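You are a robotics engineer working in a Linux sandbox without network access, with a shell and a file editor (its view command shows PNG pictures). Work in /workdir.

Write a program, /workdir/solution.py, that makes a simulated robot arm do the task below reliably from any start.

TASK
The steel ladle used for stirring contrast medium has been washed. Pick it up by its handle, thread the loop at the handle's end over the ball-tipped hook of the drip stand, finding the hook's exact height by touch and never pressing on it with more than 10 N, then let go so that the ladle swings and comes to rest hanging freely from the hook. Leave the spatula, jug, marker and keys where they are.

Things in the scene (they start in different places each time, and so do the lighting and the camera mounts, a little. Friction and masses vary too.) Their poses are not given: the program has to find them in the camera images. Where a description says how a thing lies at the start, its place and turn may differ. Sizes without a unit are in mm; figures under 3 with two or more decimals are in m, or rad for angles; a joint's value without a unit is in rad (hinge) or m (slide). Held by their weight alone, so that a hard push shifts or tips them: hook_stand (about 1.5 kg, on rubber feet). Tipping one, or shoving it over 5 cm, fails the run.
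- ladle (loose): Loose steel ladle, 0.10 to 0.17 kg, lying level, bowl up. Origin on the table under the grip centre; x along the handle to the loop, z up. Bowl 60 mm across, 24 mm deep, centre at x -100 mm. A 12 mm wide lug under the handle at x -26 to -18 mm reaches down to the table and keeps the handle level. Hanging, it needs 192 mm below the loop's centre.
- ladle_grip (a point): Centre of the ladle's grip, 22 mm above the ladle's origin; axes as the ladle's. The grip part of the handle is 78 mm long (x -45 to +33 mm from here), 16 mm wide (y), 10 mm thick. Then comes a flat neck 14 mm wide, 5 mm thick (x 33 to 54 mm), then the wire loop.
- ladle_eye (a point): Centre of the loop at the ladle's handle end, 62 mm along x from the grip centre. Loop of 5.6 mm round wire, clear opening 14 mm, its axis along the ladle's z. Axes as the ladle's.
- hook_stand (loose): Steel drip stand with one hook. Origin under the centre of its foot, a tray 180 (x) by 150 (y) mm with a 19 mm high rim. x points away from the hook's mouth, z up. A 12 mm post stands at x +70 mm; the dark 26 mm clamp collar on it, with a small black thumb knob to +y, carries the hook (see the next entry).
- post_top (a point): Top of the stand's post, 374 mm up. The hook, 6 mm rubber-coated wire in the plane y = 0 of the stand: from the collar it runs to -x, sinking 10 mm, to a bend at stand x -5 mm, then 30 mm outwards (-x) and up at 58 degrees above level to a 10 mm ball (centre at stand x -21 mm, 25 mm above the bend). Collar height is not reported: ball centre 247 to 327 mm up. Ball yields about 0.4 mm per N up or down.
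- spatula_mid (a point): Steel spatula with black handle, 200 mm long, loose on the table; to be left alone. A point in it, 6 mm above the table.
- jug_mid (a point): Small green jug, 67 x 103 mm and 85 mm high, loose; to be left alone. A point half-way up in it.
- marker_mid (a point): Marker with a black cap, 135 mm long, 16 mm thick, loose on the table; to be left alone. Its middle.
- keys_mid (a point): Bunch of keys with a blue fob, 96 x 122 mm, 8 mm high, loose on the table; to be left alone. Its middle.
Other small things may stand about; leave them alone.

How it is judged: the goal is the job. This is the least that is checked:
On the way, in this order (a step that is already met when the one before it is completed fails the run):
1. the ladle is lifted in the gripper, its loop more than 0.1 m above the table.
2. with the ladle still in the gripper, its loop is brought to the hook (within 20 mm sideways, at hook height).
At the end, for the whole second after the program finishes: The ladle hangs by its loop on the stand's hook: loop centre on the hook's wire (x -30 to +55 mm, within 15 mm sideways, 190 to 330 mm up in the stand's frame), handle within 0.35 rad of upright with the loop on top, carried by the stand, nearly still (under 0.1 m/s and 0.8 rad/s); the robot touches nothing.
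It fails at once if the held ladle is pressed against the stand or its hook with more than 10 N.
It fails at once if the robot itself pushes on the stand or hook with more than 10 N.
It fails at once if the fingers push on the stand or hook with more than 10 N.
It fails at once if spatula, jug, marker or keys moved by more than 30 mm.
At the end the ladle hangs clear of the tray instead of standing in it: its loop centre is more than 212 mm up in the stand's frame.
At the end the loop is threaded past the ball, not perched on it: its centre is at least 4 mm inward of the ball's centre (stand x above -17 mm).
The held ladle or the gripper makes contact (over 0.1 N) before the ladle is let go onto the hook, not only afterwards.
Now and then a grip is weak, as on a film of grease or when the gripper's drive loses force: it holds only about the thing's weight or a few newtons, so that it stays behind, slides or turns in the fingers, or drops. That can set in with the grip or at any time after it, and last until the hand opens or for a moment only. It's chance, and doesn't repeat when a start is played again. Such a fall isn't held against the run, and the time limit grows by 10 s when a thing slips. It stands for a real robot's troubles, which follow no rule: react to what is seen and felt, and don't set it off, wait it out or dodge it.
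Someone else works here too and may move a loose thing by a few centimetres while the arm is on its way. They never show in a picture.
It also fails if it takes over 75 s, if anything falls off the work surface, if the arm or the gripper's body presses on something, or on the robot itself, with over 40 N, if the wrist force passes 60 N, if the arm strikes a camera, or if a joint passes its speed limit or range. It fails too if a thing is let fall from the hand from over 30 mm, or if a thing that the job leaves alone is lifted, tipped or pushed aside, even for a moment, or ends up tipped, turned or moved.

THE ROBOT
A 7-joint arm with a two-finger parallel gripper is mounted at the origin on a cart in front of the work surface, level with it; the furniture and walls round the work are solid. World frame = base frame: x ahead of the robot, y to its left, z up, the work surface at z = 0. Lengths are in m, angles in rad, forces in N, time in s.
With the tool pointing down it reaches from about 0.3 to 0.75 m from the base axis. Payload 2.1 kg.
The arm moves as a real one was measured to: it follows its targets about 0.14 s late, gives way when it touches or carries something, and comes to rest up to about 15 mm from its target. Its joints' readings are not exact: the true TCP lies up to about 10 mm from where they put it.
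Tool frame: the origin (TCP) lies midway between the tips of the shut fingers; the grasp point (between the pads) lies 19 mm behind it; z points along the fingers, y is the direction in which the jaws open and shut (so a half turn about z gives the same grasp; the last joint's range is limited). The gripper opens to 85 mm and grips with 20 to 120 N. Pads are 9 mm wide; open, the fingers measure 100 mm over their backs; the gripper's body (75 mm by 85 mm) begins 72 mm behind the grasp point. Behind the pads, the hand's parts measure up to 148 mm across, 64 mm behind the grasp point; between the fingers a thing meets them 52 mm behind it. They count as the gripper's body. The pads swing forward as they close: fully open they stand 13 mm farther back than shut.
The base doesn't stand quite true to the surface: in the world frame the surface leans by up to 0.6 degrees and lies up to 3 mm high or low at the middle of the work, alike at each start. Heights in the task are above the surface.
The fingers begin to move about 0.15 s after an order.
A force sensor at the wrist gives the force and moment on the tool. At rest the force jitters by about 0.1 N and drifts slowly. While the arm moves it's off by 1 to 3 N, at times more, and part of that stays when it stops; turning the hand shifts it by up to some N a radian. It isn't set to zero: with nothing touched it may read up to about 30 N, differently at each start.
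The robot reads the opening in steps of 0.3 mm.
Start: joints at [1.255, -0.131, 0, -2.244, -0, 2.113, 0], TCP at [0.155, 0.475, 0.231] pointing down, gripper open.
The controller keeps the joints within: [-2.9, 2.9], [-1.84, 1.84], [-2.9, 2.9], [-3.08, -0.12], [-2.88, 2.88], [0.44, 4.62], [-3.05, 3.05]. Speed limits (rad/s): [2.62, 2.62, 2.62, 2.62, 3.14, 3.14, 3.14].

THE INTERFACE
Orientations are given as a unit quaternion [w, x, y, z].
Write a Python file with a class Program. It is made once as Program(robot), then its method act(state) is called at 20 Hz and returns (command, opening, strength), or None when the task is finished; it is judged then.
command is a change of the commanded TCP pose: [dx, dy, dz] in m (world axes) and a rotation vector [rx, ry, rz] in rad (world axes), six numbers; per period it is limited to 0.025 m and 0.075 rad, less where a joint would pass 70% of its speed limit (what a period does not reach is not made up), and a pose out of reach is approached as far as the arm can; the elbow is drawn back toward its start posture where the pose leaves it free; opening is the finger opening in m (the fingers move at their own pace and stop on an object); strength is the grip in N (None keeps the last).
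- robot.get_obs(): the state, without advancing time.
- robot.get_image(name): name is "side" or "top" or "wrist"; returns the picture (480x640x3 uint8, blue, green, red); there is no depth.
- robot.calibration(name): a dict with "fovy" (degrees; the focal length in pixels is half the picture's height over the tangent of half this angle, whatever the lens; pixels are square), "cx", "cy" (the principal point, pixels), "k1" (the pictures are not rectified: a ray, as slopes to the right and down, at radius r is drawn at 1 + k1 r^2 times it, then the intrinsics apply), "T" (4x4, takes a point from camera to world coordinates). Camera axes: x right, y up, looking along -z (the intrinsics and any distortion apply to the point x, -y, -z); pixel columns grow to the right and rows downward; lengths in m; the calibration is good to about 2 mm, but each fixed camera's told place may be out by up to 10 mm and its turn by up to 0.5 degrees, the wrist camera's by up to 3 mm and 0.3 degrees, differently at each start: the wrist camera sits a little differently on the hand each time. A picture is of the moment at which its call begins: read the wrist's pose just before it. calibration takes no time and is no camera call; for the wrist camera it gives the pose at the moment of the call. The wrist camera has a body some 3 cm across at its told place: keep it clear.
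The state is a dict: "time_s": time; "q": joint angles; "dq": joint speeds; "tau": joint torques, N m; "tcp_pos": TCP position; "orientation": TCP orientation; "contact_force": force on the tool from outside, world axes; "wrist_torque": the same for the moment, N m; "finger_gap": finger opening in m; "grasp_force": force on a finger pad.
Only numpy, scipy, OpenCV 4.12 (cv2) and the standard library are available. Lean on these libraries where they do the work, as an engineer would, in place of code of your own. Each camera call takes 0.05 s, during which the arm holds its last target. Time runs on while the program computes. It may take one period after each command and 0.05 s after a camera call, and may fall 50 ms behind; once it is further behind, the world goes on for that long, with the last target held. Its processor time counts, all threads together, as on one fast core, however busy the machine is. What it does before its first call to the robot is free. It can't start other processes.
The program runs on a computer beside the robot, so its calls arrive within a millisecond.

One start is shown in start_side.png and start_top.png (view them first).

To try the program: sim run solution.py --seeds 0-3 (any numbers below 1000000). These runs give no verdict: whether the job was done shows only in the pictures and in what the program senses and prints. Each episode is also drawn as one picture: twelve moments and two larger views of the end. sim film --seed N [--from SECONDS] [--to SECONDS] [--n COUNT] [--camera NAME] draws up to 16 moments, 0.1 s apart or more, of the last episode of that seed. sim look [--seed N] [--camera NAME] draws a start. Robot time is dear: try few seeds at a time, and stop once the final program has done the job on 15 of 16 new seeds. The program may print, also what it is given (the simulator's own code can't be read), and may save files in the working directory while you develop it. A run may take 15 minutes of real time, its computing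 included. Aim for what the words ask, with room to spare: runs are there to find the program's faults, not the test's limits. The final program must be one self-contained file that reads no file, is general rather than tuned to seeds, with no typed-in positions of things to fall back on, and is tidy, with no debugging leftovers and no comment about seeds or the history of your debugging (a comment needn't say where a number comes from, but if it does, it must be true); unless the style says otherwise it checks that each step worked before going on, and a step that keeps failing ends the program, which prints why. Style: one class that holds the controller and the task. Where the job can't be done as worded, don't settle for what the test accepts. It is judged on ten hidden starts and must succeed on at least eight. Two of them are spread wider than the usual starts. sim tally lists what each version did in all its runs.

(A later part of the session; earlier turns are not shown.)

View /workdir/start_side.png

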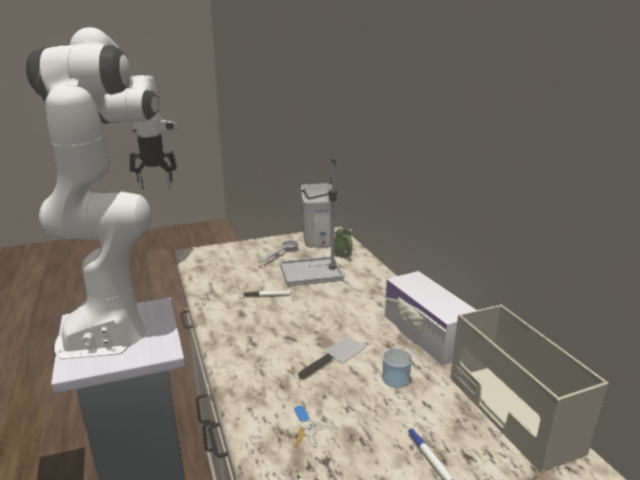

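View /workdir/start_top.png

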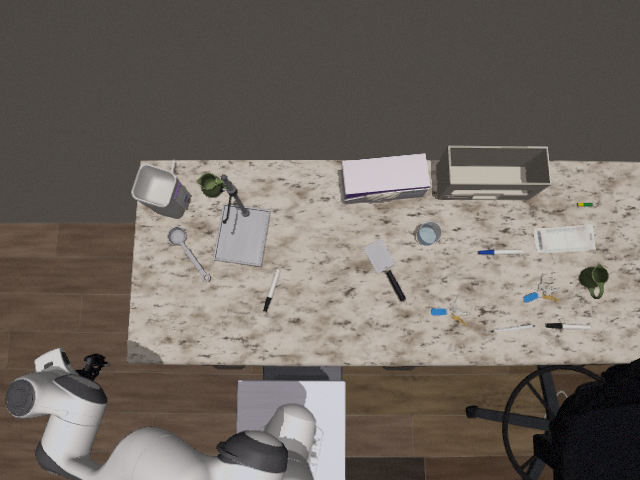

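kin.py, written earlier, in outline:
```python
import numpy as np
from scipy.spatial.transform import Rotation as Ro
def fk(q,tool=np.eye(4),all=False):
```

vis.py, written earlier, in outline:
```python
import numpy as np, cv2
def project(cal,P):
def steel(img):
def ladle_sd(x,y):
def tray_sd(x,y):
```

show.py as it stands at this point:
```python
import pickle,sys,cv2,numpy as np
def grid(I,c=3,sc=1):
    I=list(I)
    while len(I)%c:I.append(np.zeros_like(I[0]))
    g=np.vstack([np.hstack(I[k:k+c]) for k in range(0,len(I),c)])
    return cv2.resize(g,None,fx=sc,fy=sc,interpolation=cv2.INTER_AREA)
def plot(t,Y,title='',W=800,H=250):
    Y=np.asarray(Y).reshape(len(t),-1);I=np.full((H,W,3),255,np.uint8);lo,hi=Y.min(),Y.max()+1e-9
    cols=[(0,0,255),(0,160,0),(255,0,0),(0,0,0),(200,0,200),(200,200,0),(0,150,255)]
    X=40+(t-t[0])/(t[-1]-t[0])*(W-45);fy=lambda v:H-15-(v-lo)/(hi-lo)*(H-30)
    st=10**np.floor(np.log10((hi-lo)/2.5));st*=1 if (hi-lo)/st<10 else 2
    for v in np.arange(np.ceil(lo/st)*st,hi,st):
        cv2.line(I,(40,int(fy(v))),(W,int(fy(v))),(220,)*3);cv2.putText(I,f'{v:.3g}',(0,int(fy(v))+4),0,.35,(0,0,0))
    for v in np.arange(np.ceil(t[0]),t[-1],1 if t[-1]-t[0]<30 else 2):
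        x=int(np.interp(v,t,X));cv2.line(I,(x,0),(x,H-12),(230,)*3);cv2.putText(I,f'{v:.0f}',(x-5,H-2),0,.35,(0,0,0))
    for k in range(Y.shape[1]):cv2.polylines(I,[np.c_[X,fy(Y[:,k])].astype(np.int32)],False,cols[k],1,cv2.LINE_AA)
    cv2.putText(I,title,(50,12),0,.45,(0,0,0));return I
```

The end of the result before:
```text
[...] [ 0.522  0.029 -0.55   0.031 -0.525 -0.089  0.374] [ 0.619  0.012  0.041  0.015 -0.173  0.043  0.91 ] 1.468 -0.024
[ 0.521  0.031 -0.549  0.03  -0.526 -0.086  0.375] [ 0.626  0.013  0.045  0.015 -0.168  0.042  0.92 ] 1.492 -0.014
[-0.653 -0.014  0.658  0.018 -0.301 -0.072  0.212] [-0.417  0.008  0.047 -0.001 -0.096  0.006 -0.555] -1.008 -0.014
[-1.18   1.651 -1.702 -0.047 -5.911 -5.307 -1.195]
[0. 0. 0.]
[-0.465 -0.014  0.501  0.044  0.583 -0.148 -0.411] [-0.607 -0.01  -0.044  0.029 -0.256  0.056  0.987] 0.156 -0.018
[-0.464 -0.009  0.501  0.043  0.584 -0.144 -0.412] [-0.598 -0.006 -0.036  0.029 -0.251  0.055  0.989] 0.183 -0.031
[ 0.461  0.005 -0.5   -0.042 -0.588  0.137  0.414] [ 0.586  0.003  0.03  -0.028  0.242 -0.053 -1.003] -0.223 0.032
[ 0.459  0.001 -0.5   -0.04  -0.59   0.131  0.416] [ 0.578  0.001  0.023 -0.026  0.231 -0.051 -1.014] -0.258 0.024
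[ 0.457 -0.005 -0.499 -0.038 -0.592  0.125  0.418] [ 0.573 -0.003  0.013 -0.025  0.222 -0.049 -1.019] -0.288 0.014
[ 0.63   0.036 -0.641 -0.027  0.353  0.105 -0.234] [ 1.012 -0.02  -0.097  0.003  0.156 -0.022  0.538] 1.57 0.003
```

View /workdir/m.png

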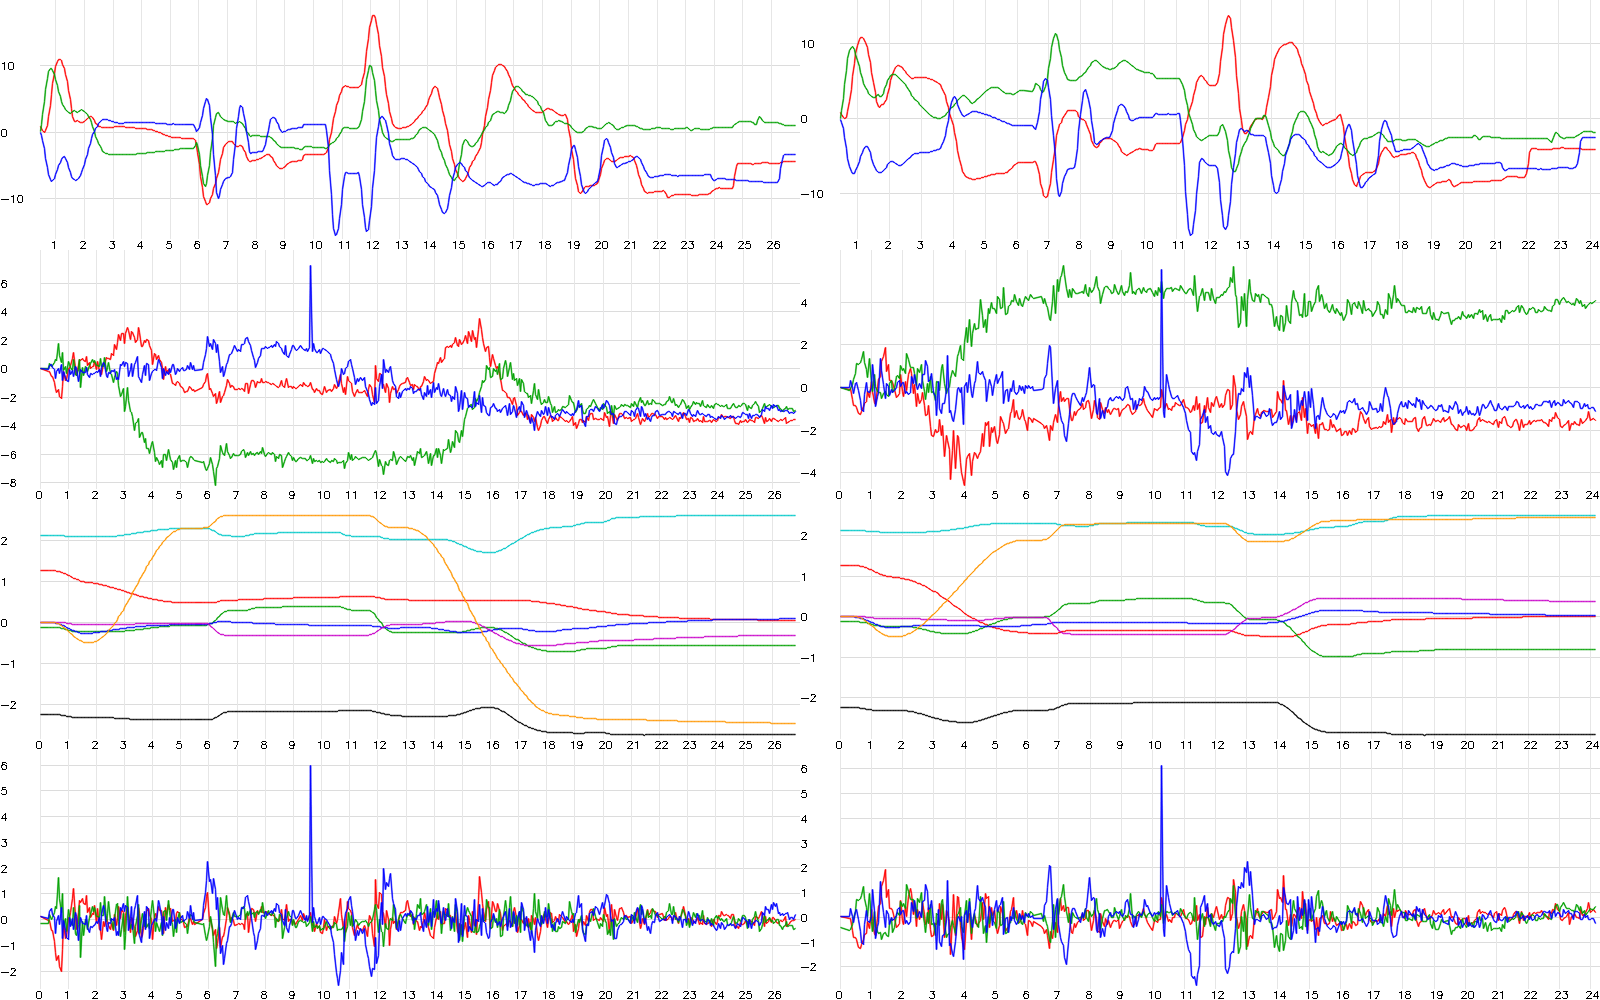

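```bash
cd /workdir; cat > k2.py <<'E'
from kin import *
def RR(az,pitch):
    return (Ro.from_euler('z',az)*Ro.from_euler('y',-pitch)).as_matrix()@np.diag([-1.,1,-1])
W=np.array([0,1,1,1,1,1,0])
def step(q,p,R,g):
    for i in range(3):
        T,Ts=fk(q,TOOL,True)
        e=np.r_[p-T[:3,3],Ro.from_matrix(R@T[:3,:3].T).as_rotvec()]
        J=np.array([np.r_[np.cross(t[:3,2],T[:3,3]-t[:3,3]),t[:3,2]] for t in Ts]).T
        Jp=J.T@np.linalg.inv(J@J.T+1e-5*np.eye(6))
        q=q+Jp@e+(np.eye(7)-Jp@J)@(W*(q0-q))*g/3
    return q
eye=np.array([-.08,0,-.012])
for r,z in ((.46,.235),(.5,.235),(.5,.315),(.58,.235),(.58,.315),(.68,.235),(.68,.315)):
  for d in (15,25,35,50):
    az=np.radians(d);P=np.array([r,0,z]);R=RR(az,.3)
    q=q0.copy();q[0]=0;q[6]=2.7
    q,_=ik(P-R@eye,R,q)
    for i in range(30):q=step(q,P-R@eye,R,.1)
    Q=[q]
    for pi in np.linspace(.3,1.05,40):
        R=RR(az,pi);Q.append(step(Q[-1],P-R@eye,R,.03))
    Q=np.array(Q);print(r,z,d,Q[0].round(2),Q[-1].round(2),'q7max',Q[:,6].max().round(2),'q4min',Q[:,3].min().round(2),'ratio',(abs(np.diff(Q,axis=0)).max()/.019).round(1))
E
python3 k2.py
```

```text
0.46 0.235 15 [-0.05 -0.67 -0.05 -2.9   0.12  2.51  2.69] [ 1.23 -0.81 -1.73 -3.22 -0.12  4.01  2.14] q7max 2.69 q4min -3.24 ratio 4.2
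0.46 0.235 25 [-0.09 -0.62 -0.07 -2.86  0.2   2.48  2.41] [ 0.91 -1.1  -1.53 -3.17  0.25  3.59  1.59] q7max 2.41 q4min -3.17 ratio 3.0
0.46 0.235 35 [-0.13 -0.56 -0.09 -2.8   0.26  2.43  2.14] [ 0.82 -1.04 -1.32 -3.    0.99  3.2   0.94] q7max 2.14 q4min -3.0 ratio 2.4
0.46 0.235 50 [-0.18 -0.45 -0.1  -2.69  0.32  2.34  1.79] [ 0.03 -0.17 -0.58 -2.75  1.35  2.17  0.64] q7max 1.79 q4min -2.78 ratio 1.8
0.5 0.235 15 [-0.04 -0.51 -0.05 -2.79  0.14  2.56  2.69] [ 1.38 -0.8  -1.76 -3.1  -0.07  4.    2.19] q7max 2.69 q4min -3.12 ratio 3.6
0.5 0.235 25 [-0.07 -0.47 -0.07 -2.75  0.22  2.52  2.41] [ 1.1  -1.11 -1.57 -3.05  0.31  3.64  1.58] q7max 2.41 q4min -3.05 ratio 3.4
0.5 0.235 35 [-0.1  -0.42 -0.09 -2.69  0.29  2.46  2.14] [ 0.43 -0.28 -0.8  -2.8   1.74  2.49  0.57] q7max 2.14 q4min -2.84 ratio 3.0
0.5 0.235 50 [-0.16 -0.32 -0.08 -2.57  0.35  2.36  1.79] [-0.08 -0.06 -0.41 -2.64  1.43  2.13  0.65] q7max 1.79 q4min -2.66 ratio 1.8
0.5 0.315 15 [-0.05 -0.63 -0.04 -2.66  0.11  2.31  2.73] [ 0.84 -0.76 -1.08 -3.14  0.13  3.68  2.3 ] q7max 2.73 q4min -3.14 ratio 3.2
0.5 0.315 25 [-0.09 -0.59 -0.06 -2.62  0.17  2.28  2.47] [ 0.82 -0.99 -1.09 -3.06  0.54  3.4   1.71] q7max 2.47 q4min -3.06 ratio 2.5
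0.5 0.315 35 [-0.12 -0.53 -0.08 -2.56  0.22  2.23  2.22] [ 0.58 -0.72 -0.87 -2.86  1.25  2.86  1.04] q7max 2.22 q4min -2.87 ratio 2.7
0.5 0.315 50 [-0.17 -0.42 -0.09 -2.45  0.28  2.15  1.88] [ 0.03 -0.31 -0.51 -2.66  1.23  2.2   0.91] q7max 1.88 q4min -2.66 ratio 1.5
0.58 0.235 15 [-0.03 -0.25 -0.04 -2.56  0.16  2.59  2.68] [ 1.56 -1.05 -1.7  -2.85  0.28  3.97  1.84] q7max 2.68 q4min -2.85 ratio 12.7
0.58 0.235 25 [-0.06 -0.22 -0.05 -2.51  0.26  2.54  2.4 ] [ 0.16 -0.06 -0.35 -2.63  2.14  2.51  0.53] q7max 2.4 q4min -2.65 ratio 4.1
0.58 0.235 35 [-0.1  -0.17 -0.05 -2.45  0.32  2.47  2.14] [-0.03 -0.   -0.26 -2.58  1.84  2.36  0.64] q7max 2.14 q4min -2.58 ratio 2.7
0.58 0.235 50 [-0.18 -0.08 -0.03 -2.33  0.37  2.36  1.81] [-0.29  0.12 -0.11 -2.42  1.49  2.15  0.7 ] q7max 1.81 q4min -2.43 ratio 1.8
0.58 0.315 15 [-0.04 -0.36 -0.04 -2.44  0.12  2.36  2.73] [ 1.27 -0.73 -1.34 -2.89  0.29  3.72  2.16] q7max 2.73 q4min -2.89 ratio 4.1
0.58 0.315 25 [-0.07 -0.32 -0.05 -2.4   0.19  2.32  2.47] [ 0.55 -0.33 -0.67 -2.62  1.92  2.78  0.74] q7max 2.47 q4min -2.68 ratio 4.5
0.58 0.315 35 [-0.11 -0.27 -0.06 -2.34  0.25  2.27  2.22] [ 0.17 -0.22 -0.43 -2.59  1.62  2.49  0.9 ] q7max 2.22 q4min -2.59 ratio 2.4
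0.58 0.315 50 [-0.17 -0.18 -0.05 -2.22  0.31  2.16  1.89] [-0.16 -0.06 -0.25 -2.43  1.36  2.14  0.91] q7max 1.89 q4min -2.43 ratio 1.6
0.68 0.235 15 [-0.06  0.04  0.01 -2.23  0.17  2.55  2.7 ] [-0.05  0.16 -0.02 -2.33  2.47  2.68  0.45] q7max 2.7 q4min -2.4 ratio 5.5
0.68 0.235 25 [-0.11  0.07  0.02 -2.18  0.25  2.5   2.43] [-0.2   0.18  0.06 -2.32  2.12  2.56  0.62] q7max 2.43 q4min -2.34 ratio 3.5
0.68 0.235 35 [-0.16  0.11  0.03 -2.12  0.3   2.43  2.19] [-0.34  0.23  0.12 -2.27  1.82  2.44  0.73] q7max 2.19 q4min -2.27 ratio 2.5
0.68 0.235 50 [-0.23  0.19  0.06 -1.99  0.34  2.3   1.88] [-0.52  0.34  0.21 -2.12  1.43  2.25  0.83] q7max 1.88 q4min -2.12 ratio 1.7
0.68 0.315 15 [-0.06 -0.05 -0.01 -2.13  0.13  2.35  2.74] [ 0.12  0.   -0.14 -2.32  2.27  2.81  0.7 ] q7max 2.74 q4min -2.41 ratio 5.3
0.68 0.315 25 [-0.1  -0.02 -0.01 -2.08  0.21  2.31  2.48] [-0.03  0.01 -0.08 -2.34  1.92  2.64  0.88] q7max 2.48 q4min -2.34 ratio 3.2
0.68 0.315 35 [-0.15  0.02  0.01 -2.01  0.26  2.24  2.25] [-0.19  0.06 -0.03 -2.29  1.66  2.45  0.96] q7max 2.25 q4min -2.29 ratio 2.3
0.68 0.315 50 [-0.22  0.12  0.03 -1.88  0.3   2.12  1.94] [-0.41  0.19  0.08 -2.12  1.37  2.19  0.99] q7max 1.94 q4min -2.12 ratio 1.6
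```

```bash
cd /workdir; cat > v2.py <<'E'
from vis import *
from show import *
from scipy.optimize import minimize
from scipy.spatial.transform import Rotation as Ro
import time
np.set_printoptions(precision=4,suppress=True,linewidth=150)
cv2.setNumThreads(1)
def view(cal,img):
    f=cv2.GaussianBlur(img.astype(np.float32),(0,0),.7)
    return dict(cal,feat=np.dstack([np.log(f.mean(2)+15),(f[...,0]-f[...,2])/(f[...,0]+f[...,2]+40)]),img=img)
def sample(v,P):
    return cv2.remap(v['feat'],project(v,P).astype(np.float32),None,cv2.INTER_LINEAR,borderMode=cv2.BORDER_REPLICATE)
def outline(bowl):
    a=np.radians(np.arange(0,360,15));u=np.c_[np.cos(a),np.sin(a),0*a];o=u[u[:,0]>-.7]
    P=[u*.007,o*.0126];N=[-u,o]
    for s in (-1,1):
        for xs,y,z in ((np.arange(-.027,-.013,.004),.007,.001),(np.arange(-.075,-.03,.005),.008,.002)):
            P.append(np.c_[xs,xs*0+s*y,xs*0+z]);N.append(np.tile([0,s,0],(len(xs),1)))
    if bowl:
        b=u[u[:,0]<.9];P.append(b*.03+[-.162,0,.002]);N.append(b)
    return np.vstack(P),np.vstack(N)
def lscore(views,p,R,w,bowl):
    P,N=outline(bowl);s=0
    for v in views:
        d=sample(v,p[:,None]+(P-w*N)@R.transpose(0,2,1))-sample(v,p[:,None]+(P+w*N)@R.transpose(0,2,1))
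        s=s+(.5*np.tanh(abs(d[...,0])/.25)+np.tanh(d[...,1]/.04)).mean(1)
    return s/len(views)
if __name__=='__main__':
  out=[]
  for k in (3,2):
    log,im=pickle.load(open(f'd/e{k}.pk','rb'))
    for j in (4,5,6,7,9,10):
        n,c,img,st=im[j];v=view(c,img);Rt=Ro.from_quat(st['orientation'],scalar_first=True).as_matrix();t=time.time()
        al=np.radians(25);R0=Ro.from_euler('y',-al).as_matrix()@np.diag([-1.,1,-1]);p0=np.array([-.072,0,-.045])
        def pose(x):return st['tcp_pos']+(p0+x[:,:3])@Rt.T,Rt@R0@Ro.from_rotvec(x[:,3:]@[[0,1,0],[0,0,1]]).as_matrix()
        g=np.stack(np.meshgrid(np.arange(-.012,.013,.002),np.arange(-.004,.005,.002),np.arange(-.012,.013,.006),[0],[0]),-1).reshape(-1,5)
        x=g[lscore([v],*pose(g),.002,False).argmax()]
        for w in (.0015,.0006):
            st_=np.diag([.001,.001,.004,.1,.02])
            r=minimize(lambda x:-lscore([v],*pose(x[None]),w,False)[0],x,method='Nelder-Mead',options=dict(initial_simplex=np.vstack([x,x+st_]),xatol=1e-3,fatol=1e-3));x=r.x
        print(k,j,(p0+x[:3])*1e3,x[3:],round(-r.fun,2),r.nfev,round(time.time()-t,2))
        p,R=pose(x[None]);I=cv2.resize(img[100:300,220:380],None,fx=2,fy=2,interpolation=cv2.INTER_CUBIC)
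        for u in project(v,p+outline(False)[0]@R[0].T):cv2.circle(I,tuple(np.round((u-[220,100])*2+.5).astype(int)),1,(0,0,255),-1)
        out.append(I)
  cv2.imwrite('m.png',grid(out,6))
E
python3 v2.py
```

View /workdir/m.png

```text
3 4 [-70.9532  -1.0318 -50.8424] [-0.1021 -0.0119] 1.0 147 0.04
3 5 [-70.564   -0.9006 -47.9526] [-0.0173 -0.0076] 1.0 138 0.04
3 6 [-70.5914  -0.5177 -45.575 ] [0.0014 0.001 ] 1.13 94 0.04
3 7 [-71.0465  -1.1446 -49.9334] [-0.0398 -0.0115] 0.55 92 0.03
3 9 [-70.7844  -1.0209 -48.8133] [-0.0147 -0.0079] 0.49 127 0.04
3 10 [-70.8067  -0.9915 -47.3621] [-0.0029 -0.0061] 0.49 122 0.04
2 4 [-70.4309   2.6439 -48.2438] [-0.0448 -0.0022] 1.07 163 0.05
2 5 [-70.3823   2.5666 -49.2419] [-0.0621 -0.0036] 1.11 94 0.04
2 6 [-69.8519   3.0307 -43.8563] [0.1347 0.0195] 1.0 195 0.05
2 7 [-70.5238   2.0442 -51.3233] [-0.0762 -0.0091] 0.86 237 0.06
2 9 [-70.8536   1.7872 -53.1854] [-0.092  -0.0131] 0.74 133 0.04
2 10 [-70.5202   1.9268 -52.5139] [-0.1    -0.0114] 0.74 125 0.03
```

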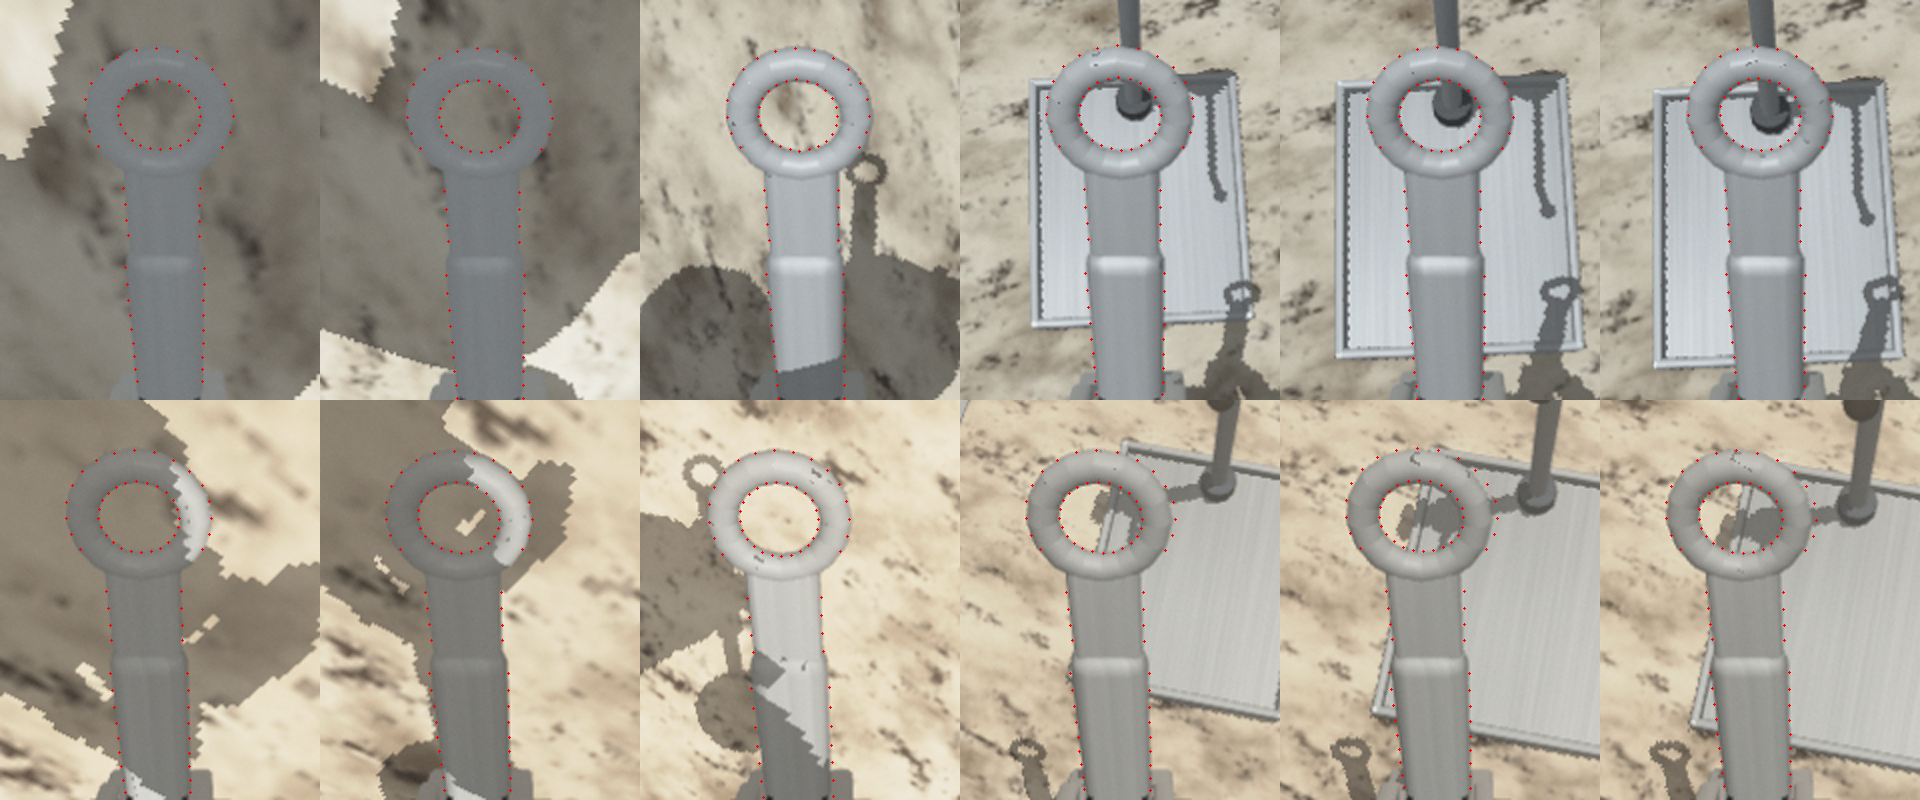

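```bash
cd /workdir; cat > solution.py <<'E'
"""Hang the ladle by its loop on the drip stand's hook.

The top camera finds ladle and stand. The ladle is gripped with the wrist camera above its
loop, so that loop and ball are measured in the same picture and the errors of camera mount
and joints cancel. The ball's height is found by touching it with the ladle's neck. The loop
is threaded, the ladle tilted most of the way to hanging, seated by touch and let go.

A ladle pose is (centre of the loop, rotation matrix of the ladle's axes). The hand's turn is
a heading (azimuth from fingers to wrist camera, not wrapped) and a pitch (camera side up).
"""
from collections import deque

import cv2
import numpy as np
from scipy.interpolate import BPoly
from scipy.optimize import minimize
from scipy.spatial.transform import Rotation

PERIOD = 0.05
UP = np.array([0.0, 0.0, 1.0])
FLIP = np.diag([-1.0, 1.0, -1.0])   # ladle axes in the tool frame for a square grip

# The ladle, measured from the centre of its loop.
HANDLE_HEIGHT = 0.022
GRASP_X = -0.085                    # on the grip, near the centre of mass
NECK_X = -0.019
BOWL_X = -0.162
NECK_ON_BALL = 0.0075               # half the neck's thickness plus the ball's radius

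# The hook in the stand's axes, measured from the centre of its ball.
BALL_X = -0.021                     # from the stand's origin
BALL_HEIGHTS = (0.247, 0.327)
BALL_RADIUS = 0.005
WIRE_RADIUS = 0.003
BEND = np.array([0.016, 0.0, -0.025])
COLLAR = np.array([0.091, 0.0, -0.015])

THREAD_PITCH = np.radians(12)
RELEASE_PITCH = np.radians(55)
OFF_RADIAL = np.radians(36)         # keeps the wrist clear of its limits and its singularity
GRIP_FORCE = 90.0
FINGER_DEPTH = 0.013                # finger tips below the middle of the handle
TOUCH_FORCE = 1.5
HOOK_FORCE = 4.0
BUMP_FORCE = 8.0


class Program:
    def __init__(self, robot):
        cv2.setNumThreads(1)
        self.robot = robot
        self.state = None
        self.opening, self.strength = 0.085, GRIP_FORCE
        self.point = np.zeros(3)            # the controlled point, in the tool frame
        self.target = self.heading = self.pitch = None
        self.references = deque(maxlen=4)   # the oldest is where the lagging arm should be
        self.readings = deque(maxlen=2000)  # (tool rotation, wrist force)
        self.tool_bias, self.world_bias = np.zeros(3), np.zeros(3)
        self.ball = self.stand_yaw = None
        self.ladle = None                   # pose on the table
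        self.held = None                    # pose in the tool frame
        self.steps = self.task()

    def act(self, state):
        self.state = state
        self.readings.append((self.tool(state)[1], np.array(state["contact_force"])))
        try:
            return next(self.steps), self.opening, self.strength
        except StopIteration:
            return None
        except RuntimeError as reason:
            self.say(f"giving up: {reason}")
            return None

    def say(self, text):
        print(f"{self.state['time_s']:5.1f} s  {text}")

    # ---------------------------------------------------------------- geometry

    @staticmethod
    def axes(yaw, pitch=0.0):
        return Rotation.from_euler("ZY", [yaw, -pitch]).as_matrix()

    @staticmethod
    def tool(state):
        turn = Rotation.from_quat(state["orientation"], scalar_first=True)
        return np.array(state["tcp_pos"]), turn.as_matrix()

    @staticmethod
    def unit(vectors):
        return vectors / np.linalg.norm(vectors, axis=-1, keepdims=True)

    @staticmethod
    def grid(*values):
        return np.stack(np.meshgrid(*values), -1).reshape(-1, len(values))

    @staticmethod
    def bearing(position):
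        return np.arctan2(position[1], position[0])

    def heading_for(self, yaw, position):
        """The heading equal to yaw that the last joint can reach at this position."""
        bearing = self.bearing(position)
        return bearing + np.clip((yaw - bearing) % (2 * np.pi), 0.14, 2 * np.pi - 0.14)

    def position(self):
        origin, turn = self.tool(self.state)
        return origin + turn @ self.point

    def ladle_axes(self):
        return self.tool(self.state)[1] @ self.held[1]

    # ---------------------------------------------------------------- force

    def fit_tool_bias(self):
        """Learn the part of the sensor's offset that turns with the hand."""
        turns, forces = (np.array(column) for column in zip(*self.readings))
        turns, forces = turns - turns.mean(0), forces - forces.mean(0)
        rows = np.vstack([turns.reshape(-1, 3), 0.3 * np.eye(3)])
        values = np.r_[forces.ravel(), 0.3 * self.tool_bias]
        self.tool_bias = np.linalg.lstsq(rows, values, rcond=None)[0]

    def mean_force(self, count):
        recent = list(self.readings)[-count:]
        return np.mean([force - turn @ self.tool_bias for turn, force in recent], axis=0)

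    def tare(self):
        self.world_bias = self.mean_force(5)

    def force(self):
        return self.mean_force(2) - self.world_bias

    # ---------------------------------------------------------------- motion

    def control(self, point):
        """Make another point of the tool the controlled one, without moving."""
        self.target = self.target + self.references[-1][1] @ (point - self.point)
        self.point = point

    def tracking_error(self):
        origin, turn = self.references[0]
        return origin + turn @ self.point - self.position()

    def command(self):
        """One period's command: the reference's change, plus integral action on friction."""
        turn = self.axes(self.heading, self.pitch) @ FLIP
        origin = self.target - turn @ self.point
        last_origin, last_turn = self.references[-1]
        actual = self.tool(self.state)[1]
        twist = 1.5 * PERIOD * Rotation.from_matrix(self.references[0][1] @ actual.T).as_rotvec()
        shift = 4.0 * PERIOD * np.clip(self.tracking_error(), -0.008, 0.008)
        shift -= np.cross(twist, actual @ self.point)
        self.references.append((origin, turn))
        return np.r_[origin - last_origin + shift,
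                     Rotation.from_matrix(turn @ last_turn.T).as_rotvec() + twist]

    def wait(self, seconds):
        for _ in range(round(seconds / PERIOD)):
            yield self.command()

    def settle(self, tolerance=0.001, timeout=1.0):
        yield from self.wait(0.25)
        for _ in range(round(timeout / PERIOD)):
            if np.linalg.norm(self.tracking_error()) < tolerance:
                return
            yield self.command()

    def stop_here(self):
        self.target = self.position()
        turn = self.references[-1][1]
        self.references.extend([(self.target - turn @ self.point, turn)] * self.references.maxlen)

    def move(self, goal, heading=None, pitch=None, via=(), speed=0.25, limit=None):
        """Move smoothly along a Bezier curve; False if a force over the limit stopped it."""
        start = np.array([self.heading, self.pitch])
        change = np.array([self.heading if heading is None else heading,
                           self.pitch if pitch is None else pitch]) - start
        curve = BPoly(np.array([self.target, *via, goal])[:, None], [0, 1])
        length = np.linalg.norm(np.diff(curve(np.linspace(0, 1, 12)), axis=0), axis=1).sum()
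        seconds = max(0.3 + length / speed, np.linalg.norm(change) / 0.88)
        for phase in np.linspace(0, np.pi, round(seconds / PERIOD) + 1)[1:]:
            if limit and np.linalg.norm(self.force()) > limit:
                self.stop_here()
                return False
            share = 0.5 - 0.5 * np.cos(phase)
            self.target = curve(share)
            self.heading, self.pitch = start + share * change
            yield self.command()
        return True

    def give_way(self, free_axis=None):
        """Let the target yield to a contact force, except along free_axis."""
        force = self.force()
        if free_axis is not None:
            force = force - (force @ free_axis) * free_axis
        size = np.linalg.norm(force)
        if size > 1.2:
            self.target = self.target + force / size * min(0.004 * (size - 1.2), 0.015) * PERIOD

    def feel(self, direction, distance, speed, limit, compliant=False):
        """Advance until something pushes back by the limit; True if it did."""
        for _ in range(round(distance / speed / PERIOD)):
            force = self.force()
            if -force @ direction > limit or np.linalg.norm(force) > limit + 3:
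                self.stop_here()
                return True
            if compliant:
                self.give_way(direction)
            self.target = self.target + direction * speed * PERIOD
            yield self.command()
        return False

    # ---------------------------------------------------------------- vision

    def look(self, camera="wrist"):
        """A picture as log brightness and blueness, with its calibration and the tool's pose.

        Steel is bluer than the stone of the work surface, in light and in shadow alike.
        """
        view = dict(self.robot.calibration(camera), tool=self.tool(self.robot.get_obs()))
        image = cv2.GaussianBlur(self.robot.get_image(camera).astype(np.float32), (0, 0), 0.7)
        blue, green, red = cv2.split(image)
        view["image"] = cv2.merge([np.log((blue + green + red) / 3 + 15),
                                   (blue - red) / (blue + red + 40)])
        view["T"] = np.array(view["T"])
        return view

    @staticmethod
    def project(view, points):
        local = (points - view["T"][:3, 3]) @ view["T"][:3, :3]
        depth = np.maximum(-local[..., 2], 1e-3)
        right, down = local[..., 0] / depth, -local[..., 1] / depth
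        focal = 240 / np.tan(np.radians(view["fovy"]) / 2)
        scale = focal * (1 + view["k1"] * np.minimum(right ** 2 + down ** 2, 3))
        return np.stack([view["cx"] + scale * right, view["cy"] + scale * down], -1)

    def sample(self, view, points):
        """The picture's values at a two-dimensional array of world points."""
        return cv2.remap(view["image"], self.project(view, points).astype(np.float32), None,
                         cv2.INTER_LINEAR, borderMode=cv2.BORDER_REPLICATE)

    @staticmethod
    def refine(score, start, steps):
        """Local maximum of a score that takes one row of parameters per candidate."""
        count = len(steps)
        simplex = np.vstack([np.zeros(count), np.eye(count)])
        best = minimize(lambda x: -score((start + x * steps)[None])[0], simplex[0],
                        method="Nelder-Mead",
                        options=dict(initial_simplex=simplex, xatol=0.05, fatol=1e-3))
        return start + best.x * steps, -best.fun

    @staticmethod
    def ladle_shape(x, y):
        """Signed distance from the ladle's plan, its origin at the grasp."""
        x = x + GRASP_X
        return np.minimum.reduce([np.hypot(x - BOWL_X, y) - 0.03,
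                                  np.maximum(abs(x + 0.068) - 0.039, abs(y) - 0.008),
                                  np.maximum(abs(x + 0.07) - 0.062, abs(y) - 0.006),
                                  abs(np.hypot(x, y) - 0.0098) - 0.0028])

    @staticmethod
    def tray_shape(x, y):
        return np.maximum(abs(x) - 0.09, abs(y) - 0.075)

    def match_shape(self, view, shape, low, high, yaws, cell):
        """Correlate a flat steel shape with the picture's plan view: (score, place, yaw)."""
        half = int(0.135 / cell)
        xs, ys = (np.arange(a - half * cell, b + half * cell, cell) for a, b in zip(low, high))
        plane = np.stack(np.meshgrid(xs, ys, [HANDLE_HEIGHT], indexing="ij"), -1)[:, :, 0]
        plan = self.sample(view, plane)[..., 1]
        plan = np.clip(plan - np.percentile(plan, 40), -0.01, 0.07).astype(np.float32)
        x, y = np.mgrid[-half:half + 1, -half:half + 1] * cell
        results = []
        for yaw in yaws:
            distance = shape(np.cos(yaw) * x + np.sin(yaw) * y, np.cos(yaw) * y - np.sin(yaw) * x)
            window = (distance < 0.014).astype(np.float32)
            template = np.clip(0.5 - distance / (1.5 * cell), 0, 1)
            template = ((template - np.average(template, weights=window)) * window).astype(np.float32)
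            product, total, squares = (cv2.matchTemplate(a, b, cv2.TM_CCORR) for a, b in
                                       ((plan, template), (plan, window), (plan * plan, window)))
            spread = np.maximum(squares - total ** 2 / window.sum(), 0) + window.sum() * 0.006 ** 2
            score = product / np.sqrt(spread) / np.linalg.norm(template)
            row, column = np.unravel_index(score.argmax(), score.shape)
            results.append((float(score.max()), plane[row + half, column + half], yaw))
        return max(results, key=lambda result: result[0])

    @staticmethod
    def ladle_outline(with_bowl):
        """Points of the ladle's outline seen from above, and their outward normals."""
        angles = np.radians(np.arange(0, 360, 15))
        circle = np.c_[np.cos(angles), np.sin(angles), 0 * angles]
        outer, rim = circle[circle[:, 0] > -0.7], circle[circle[:, 0] < 0.9]
        points, normals = [0.007 * circle, 0.0126 * outer], [-circle, outer]
        for side in (-1, 1):
            for x in np.arange(-0.075, -0.013, 0.004):
                points.append([x, side * (0.008 if x < -0.029 else 0.007), 0.001])
                normals.append([0, side, 0])
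        if with_bowl:
            points.append(0.03 * rim + [BOWL_X, 0, 0.002])
            normals.append(rim)
        return np.vstack(points), np.vstack(normals)

    def fit_ladle(self, view, pose, offsets, with_bowl):
        """Fit the outline, starting from the best of some (x, y, z, pitch, yaw) offsets."""
        points, normals = self.ladle_outline(with_bowl)
        pivot = np.array([GRASP_X, 0, 0])

        def poses(rows):
            turns = Rotation.from_rotvec(np.c_[0 * rows[:, 0], -rows[:, 3], rows[:, 4]]).as_matrix()
            return pose[0] + (rows[:, :3] + pivot - turns @ pivot) @ pose[1].T, pose[1] @ turns

        def score(rows, width):
            loops, turns = poses(rows)
            inside, outside = (self.sample(view, loops[:, None] + edge @ turns.transpose(0, 2, 1))
                               for edge in (points - width * normals, points + width * normals))
            step = inside - outside
            return (0.5 * np.tanh(abs(step[..., 0]) / 0.25) + np.tanh(step[..., 1] / 0.05)).mean(1)

        best = offsets[score(offsets, 0.002).argmax()]
        for width in (0.0012, 0.0005, 0.0003):
            best, quality = self.refine(lambda rows: score(rows, width), best,
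                                        np.array([1, 1, 5, 60, 12]) * width)
        loops, turns = poses(best[None])
        return quality, (loops[0], turns[0])

    def hook_score(self, views, balls, yaw, width, wire_weight):
        """How much darker than its surroundings the hook is, for each place of the ball."""
        turn = self.axes(yaw)
        wire = BEND + np.linspace(0.1, 0.75, 8)[:, None] * (COLLAR - BEND)
        angles = np.radians(np.linspace(55, 305, 16))[:, None]
        total = 0
        for view in views:
            sight = self.unit(balls.mean(0) - view["T"][:3, 3])
            across = self.unit(np.cross(sight, turn[:, 0]))
            normals = np.cos(angles) * np.cross(across, sight) + np.sin(angles) * across
            points, weights = BALL_RADIUS * normals, np.ones(len(normals))
            for side in (across, -across) if wire_weight else ():
                points = np.vstack([points, wire @ turn.T + WIRE_RADIUS * side])
                normals = np.vstack([normals, np.tile(side, (len(wire), 1))])
                weights = np.r_[weights, np.full(len(wire), wire_weight)]
            inside, outside = (self.sample(view, balls[:, None] + edge)[..., 0]
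                               for edge in (points - width * normals, points + width * normals))
            total = total + np.tanh((outside - inside) / 0.3) @ weights / weights.sum()
        return total / len(views)

    def find_ball(self, views):
        """Triangulate the ball from views of a wide region: (score, ball, stand's yaw)."""
        spread = np.arange(-0.07, 0.07, 0.0018)
        heights = np.arange(BALL_HEIGHTS[0] - 0.015, BALL_HEIGHTS[1] + 0.015, 0.003)
        candidates = []
        for view in views:
            camera = view["T"][:3, 3]
            places = self.grid(self.ball[0] + spread, self.ball[1] + spread, BALL_HEIGHTS)
            score = self.hook_score([view], places, self.stand_yaw, 0.0018, 0)
            rays = places[np.argsort(score)[-25:]] - camera
            shares = (heights[:, None] - camera[2]) / rays[:, 2]
            candidates.append((camera + shares[..., None] * rays).reshape(-1, 3))
        candidates = np.vstack(candidates)
        yaws = self.stand_yaw + np.radians([-8, -4, 0, 4, 8])
        scores = np.array([self.hook_score(views, candidates, yaw, 0.0018, 0.5) for yaw in yaws])
        row, column = np.unravel_index(scores.argmax(), scores.shape)
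        best = np.r_[candidates[column], yaws[row]]
        for width in (0.0015, 0.0007):
            best, quality = self.refine(
                lambda rows: self.hook_score(views, rows[:, :3], rows[0, 3], width, 0.5),
                best, np.array([1, 1, 3, 30]) * width)
        return quality, best[:3], best[3]

    def sight_ball(self, view, reach):
        """Move the ball's estimate across the line of sight onto its picture; True if seen."""
        sight = self.unit(self.ball - view["T"][:3, 3])
        across = self.unit(np.cross(sight, view["T"][:3, 0]))
        basis = np.array([across, np.cross(sight, across)])

        def score(rows, width):
            return self.hook_score([view], self.ball + rows @ basis, self.stand_yaw, width, 0)

        shifts = self.grid(*[np.arange(-reach, reach, 0.0005)] * 2)
        best, quality = self.refine(lambda rows: score(rows, 0.0005),
                                    shifts[score(shifts, 0.001).argmax()], np.full(2, 0.0005))
        self.note("sight", quality, best * 1e3)
        if quality > 0.35:
            self.ball = self.ball + best @ basis
        return quality > 0.35

    def note(self, *values):
        pass

    # ---------------------------------------------------------------- the task

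    def survey(self):
        """Find stand and ladle with the top camera."""
        view = self.look("top")
        score, place, yaw = self.match_shape(view, self.tray_shape, (0.35, -0.45), (0.8, 0.45),
                                             np.radians(np.arange(-90, 90, 3)), 0.005)
        if score < 0.7:
            raise RuntimeError("the stand is not to be seen")
        self.stand_yaw = yaw
        self.ball = place * [1, 1, 0] + self.axes(yaw) @ [BALL_X, 0, np.mean(BALL_HEIGHTS)]
        score, place, yaw = self.match_shape(view, self.ladle_shape, (0.22, -0.55), (0.78, 0.55),
                                             np.radians(np.arange(0, 360, 6)), 0.004)
        self.note("survey", self.ball, self.stand_yaw, score, place, yaw)
        self.ladle = place - GRASP_X * self.axes(yaw)[:, 0], self.axes(yaw)

    def grasp_pose(self):
        loop, turn = self.ladle
        place = loop + GRASP_X * turn[:, 0]
        return place, self.heading_for(self.bearing(turn[:, 0]), place)

    def pick(self):
        self.control(np.zeros(3))
        place, heading = self.grasp_pose()
        above = place - 0.03 * self.ladle[1][:, 0] + 0.14 * UP
        yield from self.move(above, heading, 0.0,
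                             via=[self.target + 0.3 * UP, above + 0.45 * UP, above + 0.3 * UP])
        yield from self.wait(0.25)
        view = self.look()
        score, place, yaw = self.match_shape(view, self.ladle_shape, place - 0.07, place + 0.07,
                                             heading + np.radians(np.arange(-24, 25, 3)), 0.002)
        self.note("wrist match", score, place, yaw)
        self.ladle = place - GRASP_X * self.axes(yaw)[:, 0], self.axes(yaw)
        near = np.arange(-0.004, 0.005, 0.002)
        offsets = self.grid(near, near, 3 * near, [0], 8 * near)
        quality, self.ladle = self.fit_ladle(view, self.ladle, offsets, True)
        self.note("fit", quality, self.ladle[0], self.ladle[1][:, 0])
        self.fit_tool_bias()
        self.opening = 0.05
        place, heading = self.grasp_pose()
        yield from self.move(place + 0.035 * UP, heading, speed=0.15)
        yield from self.settle(0.003, 0.3)
        quality, self.ladle = self.fit_ladle(self.look(), self.ladle, offsets, True)
        self.note("fit", quality, self.ladle[0], self.ladle[1][:, 0])
        self.tare()
        place, heading = self.grasp_pose()
        yield from self.move(place - FINGER_DEPTH * UP, heading, speed=0.06, limit=BUMP_FORCE)
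        yield from self.settle(0.0015, 0.5)
        self.opening = 0.0
        yield from self.wait(0.7)
        self.note("grip", self.state["finger_gap"], self.state["grasp_force"], self.force())
        self.held = np.array([GRASP_X, 0, -FINGER_DEPTH]), FLIP
        yield from self.move(self.target + 0.11 * UP, speed=0.15)
        self.readings.clear()
        yield from self.wait(0.2)
        self.check_grip(self.look())

    def check_grip(self, view):
        origin, turn = view["tool"]
        near = np.arange(-0.004, 0.005, 0.002)
        quality, (loop, axes) = self.fit_ladle(
            view, (origin + turn @ self.held[0], turn @ self.held[1]),
            self.grid(near, near, [0], [0], [0]), False)
        self.held = (loop - origin) @ turn, turn.T @ axes
        self.note("held", quality, self.held[0] * 1e3, self.held[1][:, 0])

    def hook_heading(self):
        bearing = self.bearing(self.ball)
        off = self.stand_yaw - bearing
        return self.heading_for(bearing + np.copysign(max(abs(off), OFF_RADIAL), off), self.ball)

    def hang(self):
        heading = self.hook_heading()
        forward, left, _ = self.axes(heading).T
        standoff = self.ball * [1, 1, 0] - 0.06 * forward + (BALL_HEIGHTS[1] + 0.045) * UP
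        self.control(np.zeros(3))
        radius = np.clip(np.linalg.norm(self.ball[:2]) - 0.19, 0.3, 0.38)
        turning = radius * self.axes(self.bearing(self.target))[:, 0] + 0.18 * UP
        goal = standoff + 0.04 * left - self.axes(heading, THREAD_PITCH) @ FLIP @ self.held[0]
        yield from self.move(goal, heading, THREAD_PITCH, via=[turning, turning, goal - 0.08 * forward])
        self.control(self.held[0])
        yield from self.wait(0.3)
        views = [self.look()]
        yield from self.move(standoff - 0.04 * left, speed=0.15)
        yield from self.wait(0.3)
        views.append(self.look())
        self.check_grip(views[-1])
        self.control(self.held[0])
        quality, self.ball, self.stand_yaw = self.find_ball(views)
        self.note("ball", quality, self.ball, self.stand_yaw)

        along, _, normal = self.ladle_axes().T
        yield from self.move(self.ball - 0.028 * along + 0.02 * normal, speed=0.12)
        yield from self.settle(0.002, 0.3)
        self.sight_ball(self.look(), 0.005)
        yield from self.move(self.ball - NECK_X * along + 0.018 * normal, speed=0.08)
        yield from self.settle(0.0015, 0.5)
        self.fit_tool_bias()
        self.tare()
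        touched = yield from self.feel(-normal, 0.025, 0.008, TOUCH_FORCE)
        along, _, normal = self.ladle_axes().T
        rise = (self.position() - self.ball) @ normal - NECK_ON_BALL + 0.0004 * self.force() @ normal
        self.note("touch", touched, rise * 1e3, self.force(), self.tool_bias)
        camera = np.array(self.robot.calibration("wrist")["T"])[:3, 3]
        self.ball = self.ball + rise * normal
        yield from self.move(self.ball + 0.013 * normal, via=[self.target + 0.012 * normal], speed=0.05)
        yield from self.settle(0.001, 0.6)
        view = self.look()
        self.check_grip(view)
        self.control(self.held[0])
        self.sight_ball(view, 0.003)
        self.target = self.ball + 0.013 * normal
        yield from self.settle(0.0007, 1.0)
        self.tare()
        blocked = yield from self.feel(-normal, 0.017, 0.008, HOOK_FORCE, compliant=True)
        self.note("thread", blocked, (self.position() - self.ball) @ self.ladle_axes() * 1e3, self.force())
        stem = self.axes(self.stand_yaw) @ self.unit(BEND)
        way = self.ball + 0.015 * stem - self.target
        blocked = yield from self.feel(self.unit(way), np.linalg.norm(way), 0.012, HOOK_FORCE, compliant=True)
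        self.note("stem", blocked, (self.position() - self.ball) @ self.axes(self.stand_yaw) * 1e3, self.force())
        self.look()
        while self.pitch < RELEASE_PITCH:
            if np.linalg.norm(self.force()) < 3:
                self.pitch += 0.22 * PERIOD
            self.give_way()
            yield self.command()
        yield from self.wait(0.3)
        self.note("tilted", (self.position() - self.ball) @ self.axes(self.stand_yaw) * 1e3, self.force())
        self.look()
        seated = yield from self.feel(stem, 0.025, 0.01, TOUCH_FORCE, compliant=True)
        self.note("seated", seated, (self.position() - self.ball) @ self.axes(self.stand_yaw) * 1e3, self.force())
        self.look()
        self.opening = 0.085
        yield from self.wait(0.35)
        yield from self.move(self.target + 0.08 * self.ladle_axes()[:, 2])
        for _ in range(30):
            yield from self.wait(0.2)
            self.look()

    def task(self):
        origin, turn = self.tool(self.state)
        self.target, self.pitch = origin, 0.0
        self.heading = self.heading_for(self.bearing(-turn[:, 0]), origin)
        self.references.extend([(origin, turn)] * self.references.maxlen)
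        self.survey()
        yield from self.pick()
        yield from self.hang()
E
cat > mk.sh <<'E'
#!/bin/bash
# dev build: solution + logging wrapper (+ optional extra file)
cat solution.py wrap.txt $1 > dev.py
E
chmod +x mk.sh
cat > wrap.txt <<'E'

import pickle, os
np.set_printoptions(precision=3,suppress=True,linewidth=160,legacy='1.25')
class Spy:
    def __init__(s,r): s.r=r; s.im=[]
    def get_obs(s): return s.r.get_obs()
    def calibration(s,n): return s.r.calibration(n)
    def get_image(s,n):
        st=s.r.get_obs();c=s.r.calibration(n);i=s.r.get_image(n);s.im.append((n,c,i,st));return i
Base=Program
class Program(Base):
    def __init__(s,r):
        Base.__init__(s,Spy(r));s.log=[]
    def note(s,*v): print(f"{s.state['time_s']:5.1f} #{len(s.robot.im)-1}",*[round(float(x),3) if isinstance(x,(float,np.floating)) else x for x in v])
    def act(s,st):
        c=Base.act(s,st)
        s.log.append((st,s.tracking_error(),s.force(),s.target.copy()))
        if c is None or (st['time_s']>73 and not hasattr(s,'sv')):
            s.sv=1
            top=s.robot.im[0][1]['T'];k=f"{int(top[0][3]*1e5)%1000:03d}"
            pickle.dump((s.log,s.robot.im),open(f'/workdir/d/r{k}.pk','wb'));print('log',k,'q',st['q'])
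        return c
E
./mk.sh; sim run dev.py --seeds 0-1
```

```text
seed 0: stopped at 4.22 s: the program stopped with an error, or used up its computing time (4.22 s, 0.22 s of it while the program computed)
  peaks (forces smoothed over 0.04 s; joint_speed as a share of its limit): {'wrist_N': 1.18, 'joint_speed': 0.3}
  printed:
    Traceback (most recent call last):
      File "/workdir/dev.py", line 551, in act
        c=Base.act(s,st)
      File "/workdir/dev.py", line 68, in act
        return next(self.steps), self.opening, self.strength
               ~~~~^^^^^^^^^^^^
      File "/workdir/dev.py", line 534, in task
        yield from self.pick()
      File "/workdir/dev.py", line 418, in pick
        score, place, yaw = self.match_shape(view, self.ladle_shape, place - 0.07, place + 0.07,
                            ~~~~~~~~~~~~~~~~^^^^^^^^^^^^^^^^^^^^^^^^^^^^^^^^^^^^^^^^^^^^^^^^^^^^
      File "/workdir/dev.py", line 268, in match_shape
        xs, ys = (np.arange(a - half * cell, b + half * cell, cell) for a, b in zip(low, high))
        ^^^^^^
    ValueError: too many values to unpack (expected 2)
      0.0 #0 survey [0.56  0.001 0.287] -0.314 0.904 [0.436 0.178 0.022] 1.257
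seed 1: stopped at 5.61 s: the program stopped with an error, or used up its computing time (5.61 s, 0.21 s of it while the program computed)
  peaks (forces smoothed over 0.04 s; joint_speed as a share of its limit): {'wrist_N': 0.79, 'joint_speed': 0.31}
  printed:
    Traceback (most recent call last):
      File "/workdir/dev.py", line 551, in act
        c=Base.act(s,st)
      File "/workdir/dev.py", line 68, in act
        return next(self.steps), self.opening, self.strength
               ~~~~^^^^^^^^^^^^
      File "/workdir/dev.py", line 534, in task
        yield from self.pick()
      File "/workdir/dev.py", line 418, in pick
        score, place, yaw = self.match_shape(view, self.ladle_shape, place - 0.07, place + 0.07,
                            ~~~~~~~~~~~~~~~~^^^^^^^^^^^^^^^^^^^^^^^^^^^^^^^^^^^^^^^^^^^^^^^^^^^^
      File "/workdir/dev.py", line 268, in match_shape
        xs, ys = (np.arange(a - half * cell, b + half * cell, cell) for a, b in zip(low, high))
        ^^^^^^
    ValueError: too many values to unpack (expected 2)
      0.0 #0 survey [0.49  0.08  0.287] 0.262 0.901 [ 0.404 -0.314  0.022] 0.628
seed 0 drawn, picture: /workdir/pics/film_6_0.png
seed 1 drawn, picture: /workdir/pics/film_6_1.png
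2 run
```

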